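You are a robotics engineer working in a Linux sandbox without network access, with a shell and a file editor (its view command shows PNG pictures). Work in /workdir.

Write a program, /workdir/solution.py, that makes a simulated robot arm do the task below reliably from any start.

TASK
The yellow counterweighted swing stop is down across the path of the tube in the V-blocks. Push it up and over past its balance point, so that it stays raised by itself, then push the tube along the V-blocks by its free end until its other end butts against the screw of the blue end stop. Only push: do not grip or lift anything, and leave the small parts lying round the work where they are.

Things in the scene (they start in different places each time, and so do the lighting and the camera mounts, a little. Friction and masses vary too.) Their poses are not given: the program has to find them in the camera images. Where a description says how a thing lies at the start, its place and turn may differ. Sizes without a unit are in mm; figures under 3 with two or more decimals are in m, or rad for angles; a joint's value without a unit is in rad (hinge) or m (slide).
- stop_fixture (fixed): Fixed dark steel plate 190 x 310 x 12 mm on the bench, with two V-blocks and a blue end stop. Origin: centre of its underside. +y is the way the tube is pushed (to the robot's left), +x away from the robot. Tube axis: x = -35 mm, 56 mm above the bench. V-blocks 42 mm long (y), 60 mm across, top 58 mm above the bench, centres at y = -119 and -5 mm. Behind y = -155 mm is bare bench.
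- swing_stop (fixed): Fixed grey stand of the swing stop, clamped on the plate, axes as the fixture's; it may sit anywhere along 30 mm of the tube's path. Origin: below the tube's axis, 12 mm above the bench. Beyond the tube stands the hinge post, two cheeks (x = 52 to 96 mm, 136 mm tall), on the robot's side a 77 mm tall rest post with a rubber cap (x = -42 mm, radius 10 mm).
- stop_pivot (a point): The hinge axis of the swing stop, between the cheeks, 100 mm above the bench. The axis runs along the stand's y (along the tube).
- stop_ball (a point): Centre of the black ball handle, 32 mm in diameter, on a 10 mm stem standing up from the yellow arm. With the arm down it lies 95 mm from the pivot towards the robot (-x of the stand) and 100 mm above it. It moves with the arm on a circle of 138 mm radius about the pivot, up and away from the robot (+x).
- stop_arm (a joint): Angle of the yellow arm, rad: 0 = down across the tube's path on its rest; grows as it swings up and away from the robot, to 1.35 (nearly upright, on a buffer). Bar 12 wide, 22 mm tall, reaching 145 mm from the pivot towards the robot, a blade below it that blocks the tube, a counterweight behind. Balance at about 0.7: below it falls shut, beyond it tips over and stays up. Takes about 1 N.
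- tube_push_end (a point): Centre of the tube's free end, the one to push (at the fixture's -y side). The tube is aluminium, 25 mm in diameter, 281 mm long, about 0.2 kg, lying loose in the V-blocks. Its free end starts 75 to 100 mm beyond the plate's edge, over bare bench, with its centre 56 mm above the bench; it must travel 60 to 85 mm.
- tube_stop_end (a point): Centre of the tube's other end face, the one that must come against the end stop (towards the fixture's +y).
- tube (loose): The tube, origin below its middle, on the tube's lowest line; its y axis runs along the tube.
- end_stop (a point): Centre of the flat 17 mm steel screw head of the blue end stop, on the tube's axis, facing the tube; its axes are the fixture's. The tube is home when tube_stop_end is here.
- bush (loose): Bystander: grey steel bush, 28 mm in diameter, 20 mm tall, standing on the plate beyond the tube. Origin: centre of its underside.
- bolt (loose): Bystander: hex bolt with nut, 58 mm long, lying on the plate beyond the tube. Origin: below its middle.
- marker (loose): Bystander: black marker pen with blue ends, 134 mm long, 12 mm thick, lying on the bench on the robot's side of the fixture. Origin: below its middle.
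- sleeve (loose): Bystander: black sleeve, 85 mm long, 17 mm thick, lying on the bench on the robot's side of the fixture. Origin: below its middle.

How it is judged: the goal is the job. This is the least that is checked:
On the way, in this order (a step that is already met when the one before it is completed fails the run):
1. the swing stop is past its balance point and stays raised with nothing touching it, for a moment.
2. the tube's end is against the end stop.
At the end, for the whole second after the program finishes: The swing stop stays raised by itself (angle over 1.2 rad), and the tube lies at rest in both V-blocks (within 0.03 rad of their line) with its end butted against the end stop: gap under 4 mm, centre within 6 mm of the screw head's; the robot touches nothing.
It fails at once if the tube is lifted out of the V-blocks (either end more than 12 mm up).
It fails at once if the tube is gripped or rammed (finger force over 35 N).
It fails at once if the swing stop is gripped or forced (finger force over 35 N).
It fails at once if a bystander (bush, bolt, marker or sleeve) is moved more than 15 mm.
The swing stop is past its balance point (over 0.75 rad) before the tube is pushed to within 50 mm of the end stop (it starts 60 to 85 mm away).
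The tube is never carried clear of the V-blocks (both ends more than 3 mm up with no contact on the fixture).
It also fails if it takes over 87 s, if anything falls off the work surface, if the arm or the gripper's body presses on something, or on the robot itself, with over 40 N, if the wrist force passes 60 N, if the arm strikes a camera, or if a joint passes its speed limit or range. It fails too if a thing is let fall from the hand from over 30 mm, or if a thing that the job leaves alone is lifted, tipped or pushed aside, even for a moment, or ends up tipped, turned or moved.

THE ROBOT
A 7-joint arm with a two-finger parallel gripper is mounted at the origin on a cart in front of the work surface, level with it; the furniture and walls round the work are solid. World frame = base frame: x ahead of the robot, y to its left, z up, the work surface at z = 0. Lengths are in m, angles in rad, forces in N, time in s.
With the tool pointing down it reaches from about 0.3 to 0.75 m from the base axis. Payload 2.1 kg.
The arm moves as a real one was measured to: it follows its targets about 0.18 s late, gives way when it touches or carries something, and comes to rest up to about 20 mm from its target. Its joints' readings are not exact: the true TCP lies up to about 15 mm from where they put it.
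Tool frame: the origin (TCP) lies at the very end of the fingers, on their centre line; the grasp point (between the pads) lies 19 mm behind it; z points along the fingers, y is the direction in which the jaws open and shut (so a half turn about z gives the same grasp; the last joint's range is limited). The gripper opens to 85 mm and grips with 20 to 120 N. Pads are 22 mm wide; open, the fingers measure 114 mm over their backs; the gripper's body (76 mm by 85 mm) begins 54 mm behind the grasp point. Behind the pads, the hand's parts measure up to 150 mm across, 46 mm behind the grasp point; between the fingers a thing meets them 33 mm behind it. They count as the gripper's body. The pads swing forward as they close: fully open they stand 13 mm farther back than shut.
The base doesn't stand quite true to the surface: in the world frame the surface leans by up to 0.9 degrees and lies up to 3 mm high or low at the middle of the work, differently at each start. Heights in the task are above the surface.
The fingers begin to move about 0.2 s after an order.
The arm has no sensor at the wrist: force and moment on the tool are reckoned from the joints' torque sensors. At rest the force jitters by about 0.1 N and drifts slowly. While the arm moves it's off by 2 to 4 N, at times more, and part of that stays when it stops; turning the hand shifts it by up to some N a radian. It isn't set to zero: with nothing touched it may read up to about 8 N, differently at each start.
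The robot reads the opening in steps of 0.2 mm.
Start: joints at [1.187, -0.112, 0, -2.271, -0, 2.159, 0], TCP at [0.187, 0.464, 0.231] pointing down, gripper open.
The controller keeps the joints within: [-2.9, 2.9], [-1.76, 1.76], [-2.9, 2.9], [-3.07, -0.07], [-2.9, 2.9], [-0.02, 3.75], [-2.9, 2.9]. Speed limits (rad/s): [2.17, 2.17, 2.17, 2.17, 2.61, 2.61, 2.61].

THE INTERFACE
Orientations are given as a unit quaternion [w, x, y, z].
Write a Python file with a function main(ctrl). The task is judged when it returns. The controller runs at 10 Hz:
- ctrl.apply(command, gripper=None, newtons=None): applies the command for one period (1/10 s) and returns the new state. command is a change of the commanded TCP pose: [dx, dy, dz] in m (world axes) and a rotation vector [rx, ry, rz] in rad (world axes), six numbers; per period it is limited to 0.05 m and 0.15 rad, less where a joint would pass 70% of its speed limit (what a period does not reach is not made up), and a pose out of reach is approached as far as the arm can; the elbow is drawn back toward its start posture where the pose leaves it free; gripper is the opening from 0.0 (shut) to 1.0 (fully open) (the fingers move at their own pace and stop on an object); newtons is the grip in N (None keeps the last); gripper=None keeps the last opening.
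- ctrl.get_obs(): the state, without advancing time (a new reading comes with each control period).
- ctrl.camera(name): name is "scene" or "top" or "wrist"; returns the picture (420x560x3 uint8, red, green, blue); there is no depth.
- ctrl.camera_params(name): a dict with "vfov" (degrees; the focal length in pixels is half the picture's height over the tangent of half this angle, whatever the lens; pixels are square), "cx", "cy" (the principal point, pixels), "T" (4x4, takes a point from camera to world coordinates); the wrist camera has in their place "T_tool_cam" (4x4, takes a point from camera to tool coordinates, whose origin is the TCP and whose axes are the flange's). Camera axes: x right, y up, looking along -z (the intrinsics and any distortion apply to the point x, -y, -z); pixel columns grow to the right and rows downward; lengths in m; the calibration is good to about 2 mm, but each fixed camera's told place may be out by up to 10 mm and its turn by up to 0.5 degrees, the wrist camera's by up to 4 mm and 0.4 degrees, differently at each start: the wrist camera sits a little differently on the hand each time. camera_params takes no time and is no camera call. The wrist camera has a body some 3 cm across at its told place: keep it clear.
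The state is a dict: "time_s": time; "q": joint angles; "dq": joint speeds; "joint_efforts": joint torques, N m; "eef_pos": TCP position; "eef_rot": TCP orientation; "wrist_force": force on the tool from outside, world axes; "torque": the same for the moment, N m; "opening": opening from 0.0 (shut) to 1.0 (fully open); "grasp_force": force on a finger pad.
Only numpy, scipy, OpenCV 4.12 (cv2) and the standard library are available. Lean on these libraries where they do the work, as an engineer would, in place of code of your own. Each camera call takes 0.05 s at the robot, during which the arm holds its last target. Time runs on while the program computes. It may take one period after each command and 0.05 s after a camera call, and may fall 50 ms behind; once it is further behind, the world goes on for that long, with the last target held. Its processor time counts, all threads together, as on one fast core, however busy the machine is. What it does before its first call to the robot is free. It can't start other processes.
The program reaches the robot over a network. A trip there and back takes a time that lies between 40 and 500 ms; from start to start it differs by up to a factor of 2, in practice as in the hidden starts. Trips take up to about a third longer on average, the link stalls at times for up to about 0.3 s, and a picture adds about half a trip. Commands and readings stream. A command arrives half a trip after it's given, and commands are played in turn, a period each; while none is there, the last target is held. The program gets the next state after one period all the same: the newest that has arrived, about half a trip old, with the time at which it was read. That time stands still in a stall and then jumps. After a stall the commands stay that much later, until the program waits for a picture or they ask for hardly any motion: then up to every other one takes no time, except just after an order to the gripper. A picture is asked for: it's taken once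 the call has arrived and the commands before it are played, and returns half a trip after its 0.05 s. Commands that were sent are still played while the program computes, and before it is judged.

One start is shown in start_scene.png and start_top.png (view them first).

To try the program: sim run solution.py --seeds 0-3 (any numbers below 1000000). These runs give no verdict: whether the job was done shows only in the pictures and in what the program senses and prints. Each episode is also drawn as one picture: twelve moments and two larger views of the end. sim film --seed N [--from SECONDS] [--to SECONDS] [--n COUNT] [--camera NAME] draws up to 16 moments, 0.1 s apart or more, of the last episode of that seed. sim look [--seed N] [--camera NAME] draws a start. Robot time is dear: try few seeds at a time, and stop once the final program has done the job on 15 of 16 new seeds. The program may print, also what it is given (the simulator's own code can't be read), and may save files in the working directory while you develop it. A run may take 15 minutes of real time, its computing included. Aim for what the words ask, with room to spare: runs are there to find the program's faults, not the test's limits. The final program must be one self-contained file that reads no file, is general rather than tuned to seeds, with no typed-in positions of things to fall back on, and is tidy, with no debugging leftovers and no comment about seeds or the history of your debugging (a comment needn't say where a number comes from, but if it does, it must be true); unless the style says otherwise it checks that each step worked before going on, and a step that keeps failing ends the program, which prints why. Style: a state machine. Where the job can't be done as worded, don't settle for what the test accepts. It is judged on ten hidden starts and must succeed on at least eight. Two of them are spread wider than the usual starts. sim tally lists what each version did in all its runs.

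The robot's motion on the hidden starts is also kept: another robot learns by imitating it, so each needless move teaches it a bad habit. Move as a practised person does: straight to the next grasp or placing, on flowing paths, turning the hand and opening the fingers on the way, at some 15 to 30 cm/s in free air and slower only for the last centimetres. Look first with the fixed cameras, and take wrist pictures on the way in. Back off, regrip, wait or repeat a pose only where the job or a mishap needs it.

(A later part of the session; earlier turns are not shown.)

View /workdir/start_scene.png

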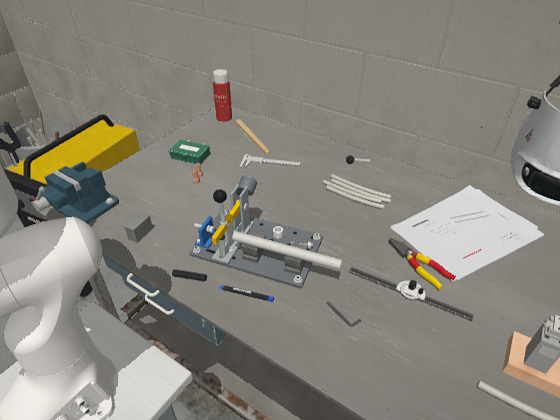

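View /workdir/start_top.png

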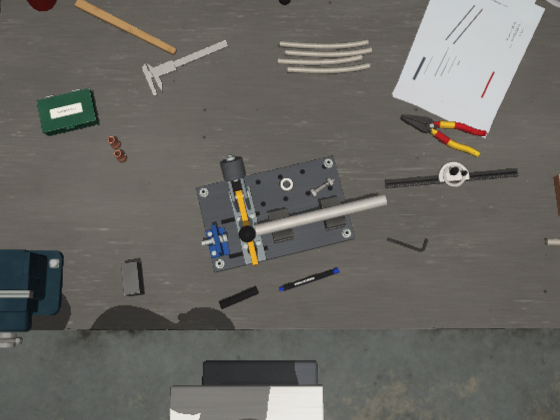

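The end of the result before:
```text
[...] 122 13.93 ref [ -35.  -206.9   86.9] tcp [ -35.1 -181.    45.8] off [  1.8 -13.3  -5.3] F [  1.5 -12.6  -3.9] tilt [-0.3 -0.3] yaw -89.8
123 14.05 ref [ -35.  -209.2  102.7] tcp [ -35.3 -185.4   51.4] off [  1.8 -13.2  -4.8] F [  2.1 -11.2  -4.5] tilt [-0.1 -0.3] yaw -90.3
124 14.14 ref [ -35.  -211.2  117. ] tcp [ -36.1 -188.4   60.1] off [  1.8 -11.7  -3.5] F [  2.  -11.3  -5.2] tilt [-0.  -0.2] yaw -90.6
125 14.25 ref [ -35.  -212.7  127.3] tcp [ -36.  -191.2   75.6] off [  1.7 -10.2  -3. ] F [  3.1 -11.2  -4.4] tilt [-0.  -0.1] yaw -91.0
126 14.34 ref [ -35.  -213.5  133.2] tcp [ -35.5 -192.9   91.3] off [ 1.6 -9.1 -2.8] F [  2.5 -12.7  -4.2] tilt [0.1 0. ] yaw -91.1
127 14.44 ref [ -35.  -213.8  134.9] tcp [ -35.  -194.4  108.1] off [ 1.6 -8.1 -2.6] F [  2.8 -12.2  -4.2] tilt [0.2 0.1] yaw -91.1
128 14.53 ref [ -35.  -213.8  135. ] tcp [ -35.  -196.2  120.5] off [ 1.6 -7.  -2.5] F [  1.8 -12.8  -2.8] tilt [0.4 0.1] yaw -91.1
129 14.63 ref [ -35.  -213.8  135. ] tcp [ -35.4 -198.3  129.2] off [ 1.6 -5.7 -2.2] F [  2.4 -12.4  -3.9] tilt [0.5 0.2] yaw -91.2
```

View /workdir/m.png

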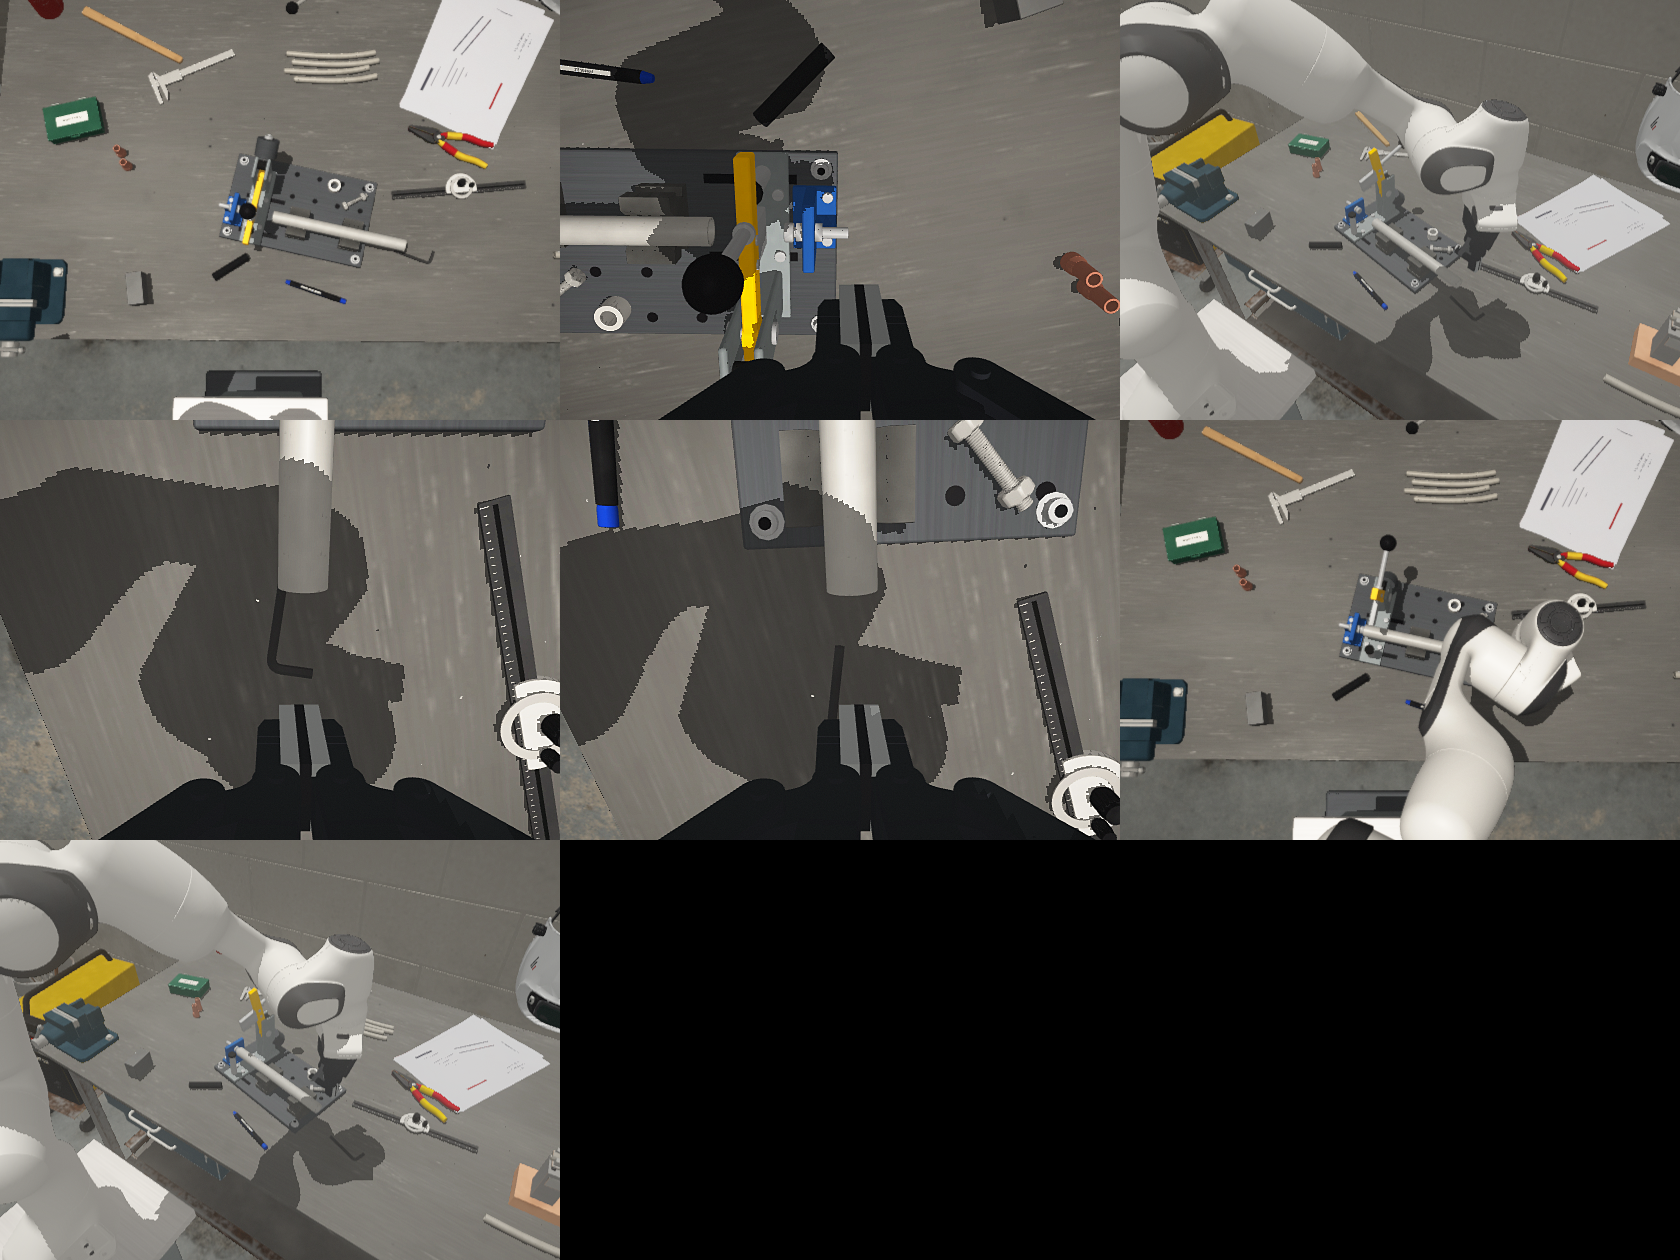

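```bash
cd /workdir; sim film --seed 0 --from 4.4 --to 6.65 --n 16 --camera scene; sim film --seed 0 --from 10.1 --to 13.85 --n 16 --camera wrist; ls pics | tail -5
```

View /workdir/pics/film_4_0.png

```text
picture: /workdir/pics/part_0_0.png
picture: /workdir/pics/part_1_0.png
look_7.png
look_8.png
look_9.png
part_0_0.png
part_1_0.png
```

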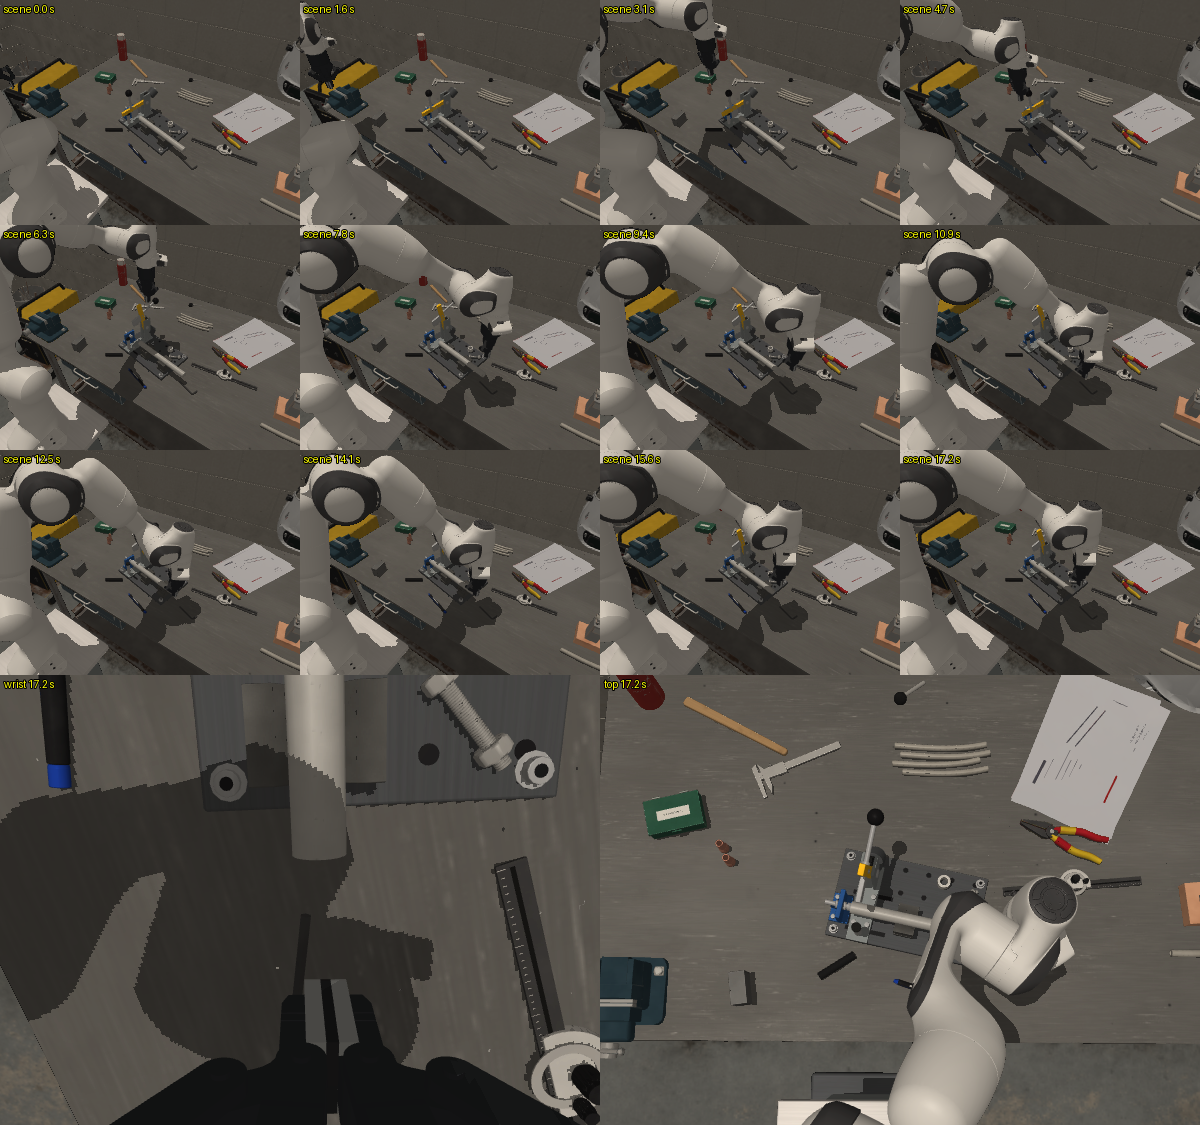

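View /workdir/pics/part_0_0.png

View /workdir/pics/part_1_0.png

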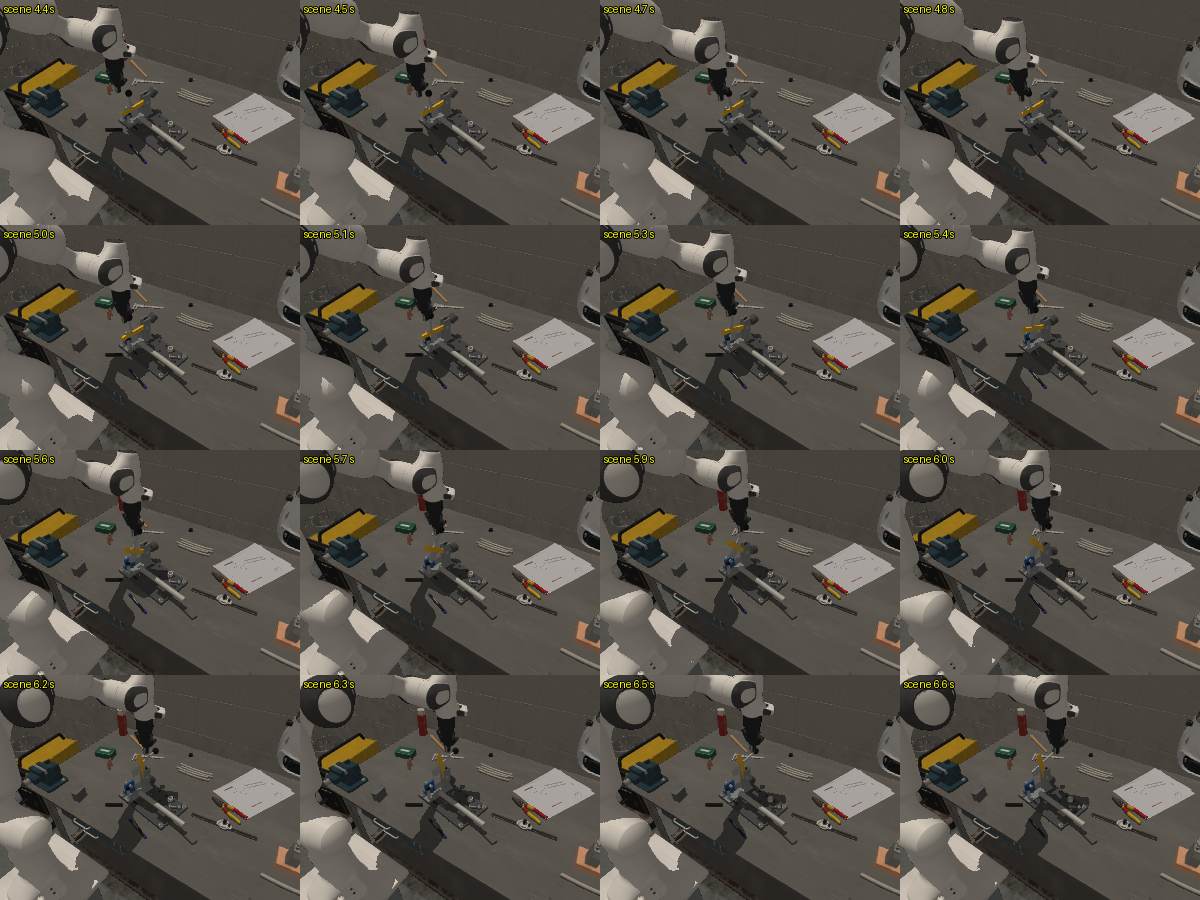

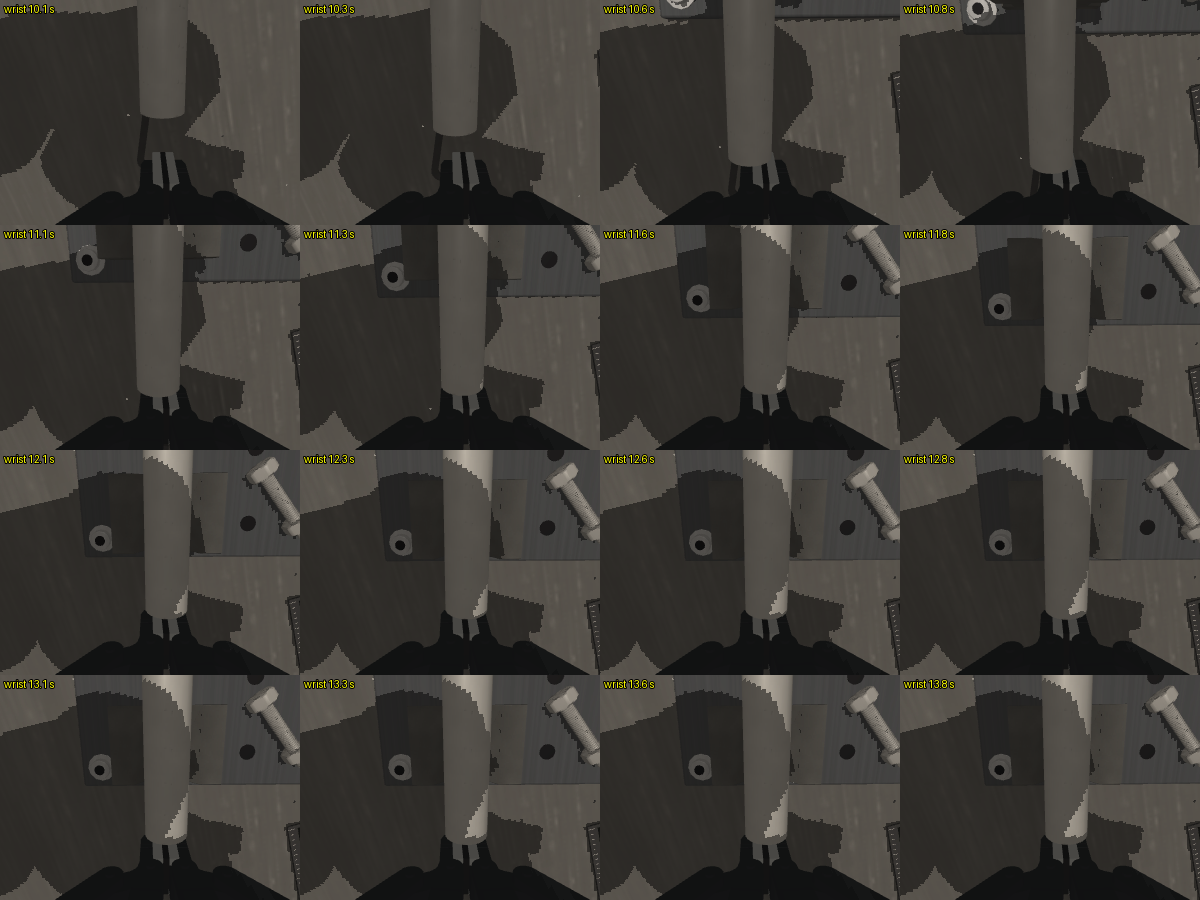

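```bash
cd /workdir; cat > an2.py <<'E'
import pickle,numpy as np,sys
from kin import *
np.set_printoptions(precision=2,suppress=True,linewidth=200)
tool=np.eye(4);tool[2,3]=.2804
Kq=np.diag([40,30,50,25,35,25,10.]);Kx=np.diag([400,400,400,15,15,15.])
def load(f):
    log,pics=pickle.load(open(f,'rb'))
    if f.endswith('p1.pkl'):
        P=np.array([l[0] for l in log]);R=Ro.from_quat([l[1] for l in log],scalar_first=True);O=[l[2] for l in log];k=[p[4] for p in pics]
    else:
        O=[l[1] for l in log];o0=pics[0]['obs'];C=np.cumsum([l[0] for l in log],0)
        P=o0['eef_pos']+C[:,:3];R=Ro.from_rotvec(C[:,3:])*Ro.from_quat(o0['eef_rot'],scalar_first=True);k=[p['k'] for p in pics]
    return P,R,O,k
for f,rng in (('d/p1.pkl',range(112,134,2)),('d/s0.pkl',list(range(36,52,2))+list(range(76,106)))):
    P,R,O,k=load(f)
    for i in rng:
        o=O[i];T,J=fk(o['q'],tool);n=4
        e=np.r_[P[i-n]-o['eef_pos'],(R[i-n]*Ro.from_matrix(T[:3,:3]).inv()).as_rotvec()]
        tau=(J.T@Kx@J+Kq)@np.linalg.pinv(J)@e
        print(i,'tau',tau,'dq',o['dq'],'q3 %.2f'%o['q'][2])
E
python3 an2.py
```

```text
112 tau [-0.38 -1.78 -1.13  1.85 -0.74  1.42  0.17] dq [ 0.   -0.    0.05 -0.   -0.    0.   -0.  ] q3 -0.12
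114 tau [-0.36 -2.06 -1.4   1.05 -0.8   1.18  0.43] dq [-0.   -0.    0.06  0.   -0.02  0.    0.05] q3 -0.10
116 tau [-0.17 -2.37 -1.27  0.3  -0.82  0.95  0.49] dq [-0.   -0.02  0.07 -0.03 -0.03  0.    0.09] q3 -0.09
118 tau [ 0.2  -2.54 -0.93  0.04 -0.83  0.94  0.52] dq [ 0.   -0.06  0.07 -0.06 -0.03  0.    0.09] q3 -0.08
120 tau [ 0.5  -2.46 -0.65 -0.04 -0.87  0.97  0.55] dq [ 0.   -0.06  0.06 -0.06 -0.02  0.01  0.07] q3 -0.06
122 tau [ 0.88 -2.41 -0.26 -0.07 -0.87  0.96  0.57] dq [ 0.03 -0.05  0.04 -0.06 -0.02  0.01  0.08] q3 -0.05
124 tau [ 0.74 -2.42 -0.37 -0.02 -0.9   0.97  0.57] dq [ 0.03 -0.05  0.04 -0.06 -0.02  0.01  0.08] q3 -0.05
126 tau [ 0.6  -2.39 -0.49  0.03 -0.94  0.98  0.57] dq [ 0.02 -0.04  0.03 -0.05 -0.01  0.01  0.06] q3 -0.04
128 tau [ 0.57 -2.36 -0.49  0.09 -0.95  0.99  0.58] dq [ 0.01 -0.03  0.02 -0.03 -0.01  0.    0.05] q3 -0.03
130 tau [ 0.32 -2.29 -0.73  0.22 -1.    1.04  0.56] dq [ 0.   -0.02  0.02 -0.02 -0.01  0.    0.02] q3 -0.03
132 tau [ 0.16 -2.26 -0.88  0.33 -1.02  1.07  0.55] dq [ 0. -0.  0. -0. -0.  0.  0.] q3 -0.03
36 tau [-0.02  0.64 -0.32 -0.83 -0.07  0.64 -0.49] dq [-0.1   0.1   0.   -0.21 -0.    0.33 -0.1 ] q3 -0.29
38 tau [ 0.19  0.   -0.22  1.93  0.59  1.15 -0.49] dq [-0.07  0.12  0.02  0.09  0.02  0.03 -0.08] q3 -0.28
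40 tau [ 0.18 -0.34 -0.19  3.37  0.76  0.31 -0.51] dq [-0.1   0.12  0.06  0.29  0.07 -0.09 -0.11] q3 -0.28
42 tau [ 0.02 -0.03 -0.31  4.3   0.77  0.53 -0.53] dq [-0.11  0.15  0.06  0.38  0.07 -0.21 -0.09] q3 -0.26
44 tau [ 0.01  1.12 -0.25  3.99  0.87  0.6  -0.56] dq [-0.11  0.22  0.06  0.42  0.08 -0.18 -0.1 ] q3 -0.25
46 tau [-0.09  1.6  -0.14  3.32  0.91  0.21 -0.56] dq [-0.11  0.33  0.06  0.43  0.08 -0.11 -0.1 ] q3 -0.24
48 tau [-0.13  1.17  0.08  3.26  0.98 -0.05 -0.56] dq [-0.12  0.37  0.06  0.46  0.08 -0.1  -0.09] q3 -0.23
50 tau [-0.23  1.82  0.24  2.85  1.09 -0.11 -0.56] dq [-0.13  0.34  0.06  0.44  0.05 -0.14 -0.08] q3 -0.22
76 tau [-0.35  0.24  0.14  2.18  1.28  1.13  0.3 ] dq [-0.16  0.16  0.13  0.    0.01  0.18  0.  ] q3 -0.30
77 tau [-0.44  1.55  0.35  1.34  1.43  1.16  0.17] dq [-0.16  0.24  0.14 -0.    0.04  0.25  0.  ] q3 -0.29
78 tau [-0.52  2.37  0.6   0.68  1.52  1.17  0.02] dq [-0.14  0.29  0.13 -0.    0.05  0.28  0.  ] q3 -0.28
79 tau [-0.49  1.27  0.79  1.1   1.45  1.06 -0.15] dq [-0.15  0.32  0.14 -0.    0.05  0.31 -0.  ] q3 -0.26
80 tau [-0.56  1.02  0.97  1.19  1.46  1.12 -0.28] dq [-0.13  0.29  0.13  0.    0.04  0.27 -0.  ] q3 -0.25
81 tau [-0.47  0.22  1.19  1.67  1.45  1.18 -0.34] dq [-0.11  0.23  0.12  0.    0.01  0.22  0.  ] q3 -0.23
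82 tau [-0.19 -0.25  1.47  1.74  1.48  1.18 -0.29] dq [-0.08  0.16  0.11  0.   -0.    0.15 -0.  ] q3 -0.22
83 tau [ 0.13 -1.01  1.53  1.71  1.43  1.1  -0.15] dq [-0.04  0.07  0.1  -0.    0.    0.07 -0.  ] q3 -0.21
84 tau [ 0.52 -1.34  1.6   1.25  1.37  0.94  0.03] dq [-0.01  0.01  0.09 -0.   -0.    0.02 -0.  ] q3 -0.20
85 tau [ 0.26 -1.31  0.93  0.54  1.21  0.74  0.26] dq [ 0.    0.    0.09 -0.01 -0.    0.02  0.03] q3 -0.19
86 tau [ 0.08 -1.44  0.43  0.07  0.99  0.6   0.35] dq [ 0.    0.    0.09 -0.03 -0.    0.03  0.07] q3 -0.18
87 tau [ 0.06 -1.77  0.15 -0.11  0.77  0.52  0.37] dq [ 0.   -0.    0.09 -0.04 -0.    0.04  0.09] q3 -0.18
88 tau [ 0.11 -2.21 -0.07 -0.13  0.53  0.48  0.38] dq [-0.   -0.03  0.08 -0.07  0.    0.04  0.09] q3 -0.17
89 tau [ 0.25 -2.32 -0.16 -0.31  0.32  0.43  0.39] dq [ 0.   -0.05  0.08 -0.09  0.    0.04  0.09] q3 -0.16
90 tau [ 0.55 -2.27 -0.01 -0.67  0.19  0.31  0.4 ] dq [-0.   -0.07  0.07 -0.1  -0.02  0.05  0.09] q3 -0.15
91 tau [ 0.57 -2.22 -0.03 -0.78  0.1   0.22  0.39] dq [ 0.   -0.08  0.07 -0.12 -0.05  0.05  0.1 ] q3 -0.14
92 tau [ 0.6  -2.27 -0.02 -0.74  0.06  0.22  0.38] dq [ 0.   -0.09  0.08 -0.12 -0.05  0.04  0.11] q3 -0.14
93 tau [ 0.79 -2.34  0.15 -0.75  0.04  0.23  0.39] dq [ 0.   -0.09  0.08 -0.12 -0.05  0.03  0.11] q3 -0.13
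94 tau [ 0.77 -2.36  0.1  -0.58 -0.01  0.31  0.4 ] dq [-0.   -0.09  0.08 -0.11 -0.05  0.02  0.11] q3 -0.12
95 tau [ 0.97 -2.35  0.28 -0.56 -0.02  0.33  0.41] dq [ 0.01 -0.08  0.07 -0.11 -0.05  0.02  0.11] q3 -0.11
96 tau [ 0.92 -2.28  0.25 -0.44 -0.04  0.39  0.41] dq [ 0.02 -0.07  0.06 -0.1  -0.04  0.03  0.11] q3 -0.11
97 tau [ 0.94 -2.22  0.28 -0.4  -0.04  0.42  0.41] dq [ 0.03 -0.06  0.06 -0.09 -0.04  0.03  0.11] q3 -0.10
98 tau [ 0.84 -2.18  0.19 -0.34 -0.06  0.45  0.41] dq [ 0.03 -0.05  0.05 -0.07 -0.03  0.02  0.1 ] q3 -0.09
99 tau [ 0.86 -2.16  0.22 -0.32 -0.06  0.46  0.42] dq [ 0.02 -0.04  0.05 -0.06 -0.03  0.02  0.08] q3 -0.09
100 tau [ 0.75 -2.12  0.1  -0.25 -0.07  0.48  0.42] dq [ 0.   -0.03  0.04 -0.04 -0.02  0.01  0.06] q3 -0.09
101 tau [ 0.66 -2.09  0.03 -0.17 -0.08  0.5   0.41] dq [ 0.   -0.02  0.03 -0.03 -0.02  0.01  0.05] q3 -0.08
102 tau [ 0.6  -2.06 -0.01 -0.11 -0.08  0.51  0.4 ] dq [ 0.   -0.01  0.03 -0.02 -0.02  0.01  0.04] q3 -0.08
103 tau [ 0.72 -2.05  0.12 -0.14 -0.06  0.5   0.41] dq [ 0.   -0.01  0.03 -0.02 -0.02  0.01  0.04] q3 -0.08
104 tau [ 0.67 -2.05  0.09 -0.12 -0.06  0.51  0.4 ] dq [-0.   -0.01  0.03 -0.02 -0.02  0.01  0.04] q3 -0.07
105 tau [ 0.7  -2.03  0.12 -0.15 -0.05  0.51  0.4 ] dq [ 0.   -0.01  0.03 -0.02 -0.02  0.01  0.04] q3 -0.07
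```

```bash
cd /workdir; cat >> an2.py <<'E'
print()
P,R,O,k=load('d/s0.pkl');o=O[88];T,J=fk(o['q'],tool);A=Ro.from_euler('z',-12.7,degrees=True).as_matrix()
C=J@np.linalg.inv(J.T@Kx@J+Kq);print(A.T@C[:3]*1000)
q0=np.array([1.187,-0.112,0,-2.271,0,2.159,0])
for i in (20,40,60,78,88,94):
    o=O[i];T,J=fk(o['q'],tool);Ji=np.linalg.pinv(J);N=np.eye(7)-Ji@J
    print(i,'task',Ji@J@o['dq'],'null',N@o['dq'],'N(q0-q)',N@(q0-o['q']))
E
python3 an2.py | tail -10
```

```text

[[ 0.68  1.32  0.67  2.82  0.31  1.3   0.74]
 [ 1.67 -0.68  1.4  -1.17  0.49 -0.69  1.5 ]
 [-0.03 -3.33 -0.22 -0.04 -0.21 -1.77 -0.04]]
20 task [-0.31  0.09 -0.25  0.25 -0.04 -0.09  0.23] null [-0.1   0.01  0.09 -0.    0.03  0.   -0.03] N(q0-q) [ 0.07 -0.01 -0.07  0.   -0.02 -0.    0.02]
40 task [-0.01  0.12 -0.03  0.29  0.05 -0.09 -0.09] null [-0.09  0.    0.09 -0.    0.01  0.   -0.01] N(q0-q) [ 0.29 -0.01 -0.29  0.   -0.05 -0.    0.03]
60 task [-0.13 -0.04 -0.21 -0.31  0.02  0.26  0.72] null [-0.1  -0.    0.1  -0.   -0.02  0.    0.01] N(q0-q) [ 0.45  0.02 -0.48  0.    0.09 -0.   -0.06]
78 task [-0.04  0.3   0.02  0.    0.09  0.27 -0.03] null [-0.1  -0.01  0.11 -0.   -0.04  0.    0.03] N(q0-q) [ 0.66  0.05 -0.68  0.    0.28 -0.02 -0.19]
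88 task [ 0.05 -0.02  0.04 -0.07  0.03  0.04  0.07] null [-0.05 -0.    0.05 -0.   -0.03  0.    0.02] N(q0-q) [ 0.7   0.05 -0.7   0.01  0.47 -0.03 -0.32]
94 task [ 0.06 -0.09  0.02 -0.11 -0.01  0.02  0.09] null [-0.06 -0.    0.06 -0.   -0.04  0.    0.03] N(q0-q) [ 0.76  0.04 -0.76  0.01  0.47 -0.02 -0.33]
```

```bash
cd /workdir; for s in $(seq 40 79); do p=$(sim look --seed $s --camera top | awk '{print $2}'); cp $p looks/top_$s.png; done; cat > t_reg.py <<'E'
import pickle,glob,numpy as np,cv2
from solution import *
D=pickle.load(open(sorted(glob.glob('d/p0*'))[0],'rb'));p=D['top_p']
sift=cv2.SIFT_create();g=lambda s:cv2.imread(f'looks/top_{s}.png',0)
m=np.full((420,560),255,np.uint8);m[110:330,190:430]=0;m[335:]=0
k0,d0=sift.detectAndCompute(g(0),m);v0=View(D['top'],p,p['T']);out=[];Ts={}
K=np.array([[v0.focal,0,p['cx']],[0,v0.focal,p['cy']],[0,0,1]])
for s in range(80):
    k,d=sift.detectAndCompute(g(s),None)
    M=[a for a,b in cv2.BFMatcher().knnMatch(d0,d,2) if a.distance<.75*b.distance]
    u=np.array([k0[a.queryIdx].pt for a in M]);w=np.array([k[a.trainIdx].pt for a in M])
    r=np.c_[(u-v0.centre)/v0.focal*(1,-1),-np.ones(len(u))]@v0.axes.T;X=v0.eye+r*((.005-v0.eye[2])/r[:,2])[:,None]
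    ok,rv,tv,inl=cv2.solvePnPRansac(X,w,K,None,reprojectionError=1.5,flags=cv2.SOLVEPNP_SQPNP)
    R=cv2.Rodrigues(rv)[0];T=np.eye(4);T[:3,:3]=R.T@np.diag([1,-1,-1]);T[:3,3]=-R.T@tv[:,0];Ts[s]=T
    r=survey(View(cv2.imread(f'looks/top_{s}.png')[:,:,::-1].copy(),p,T))
    if r is None: print(s,'FAIL');continue
    f,sy,ey=r;out.append([s,*f.origin[:2],np.degrees(f.yaw),sy,ey,np.hypot(*f.at(.05,sy,0)[:2])])
out=np.array(out);np.set_printoptions(precision=3,suppress=True);print(out.min(0),out.max(0),sep='\n');print(out[np.argsort(out[:,-1])][[0,1,2,-5,-4,-3,-2,-1]]);print(out[np.argsort(out[:,3])][[0,1,2,-3,-2,-1]])
pickle.dump(Ts,open('looks/T.pkl','wb'))
E
python3 t_reg.py
```

```text
6 FAIL
12 FAIL
18 FAIL
21 FAIL
25 FAIL
33 FAIL
36 FAIL
41 FAIL
42 FAIL
46 FAIL
50 FAIL
51 FAIL
52 FAIL
58 FAIL
60 FAIL
63 FAIL
66 FAIL
69 FAIL
70 FAIL
72 FAIL
73 FAIL
74 FAIL
75 FAIL
[  0.      0.481  -0.111 -12.714   0.055  -0.261   0.55 ]
[79.     0.687  0.074 12.275  0.093 -0.231  0.741]
[[ 11.      0.481  -0.08  -12.714   0.088  -0.241   0.55 ]
 [ 14.      0.518  -0.078  10.161   0.075  -0.243   0.554]
 [ 64.      0.496   0.034  -4.58    0.064  -0.253   0.559]
 [ 77.      0.669  -0.036  -4.414   0.07   -0.24    0.725]
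 [ 27.      0.669  -0.073  -4.437   0.085  -0.234   0.726]
 [ 61.      0.682  -0.015   4.195   0.089  -0.247   0.73 ]
 [ 79.      0.676  -0.051 -12.223   0.064  -0.241   0.739]
 [ 59.      0.687  -0.03   -2.962   0.068  -0.232   0.741]]
[[ 11.      0.481  -0.08  -12.714   0.088  -0.241   0.55 ]
 [  0.      0.551  -0.098 -12.683   0.087  -0.235   0.62 ]
 [ 28.      0.618  -0.016 -12.491   0.075  -0.239   0.685]
 [  1.      0.584   0.06   11.921   0.073  -0.261   0.634]
 [ 35.      0.551  -0.079  12.119   0.057  -0.239   0.588]
 [ 44.      0.583  -0.005  12.275   0.087  -0.246   0.62 ]]
```

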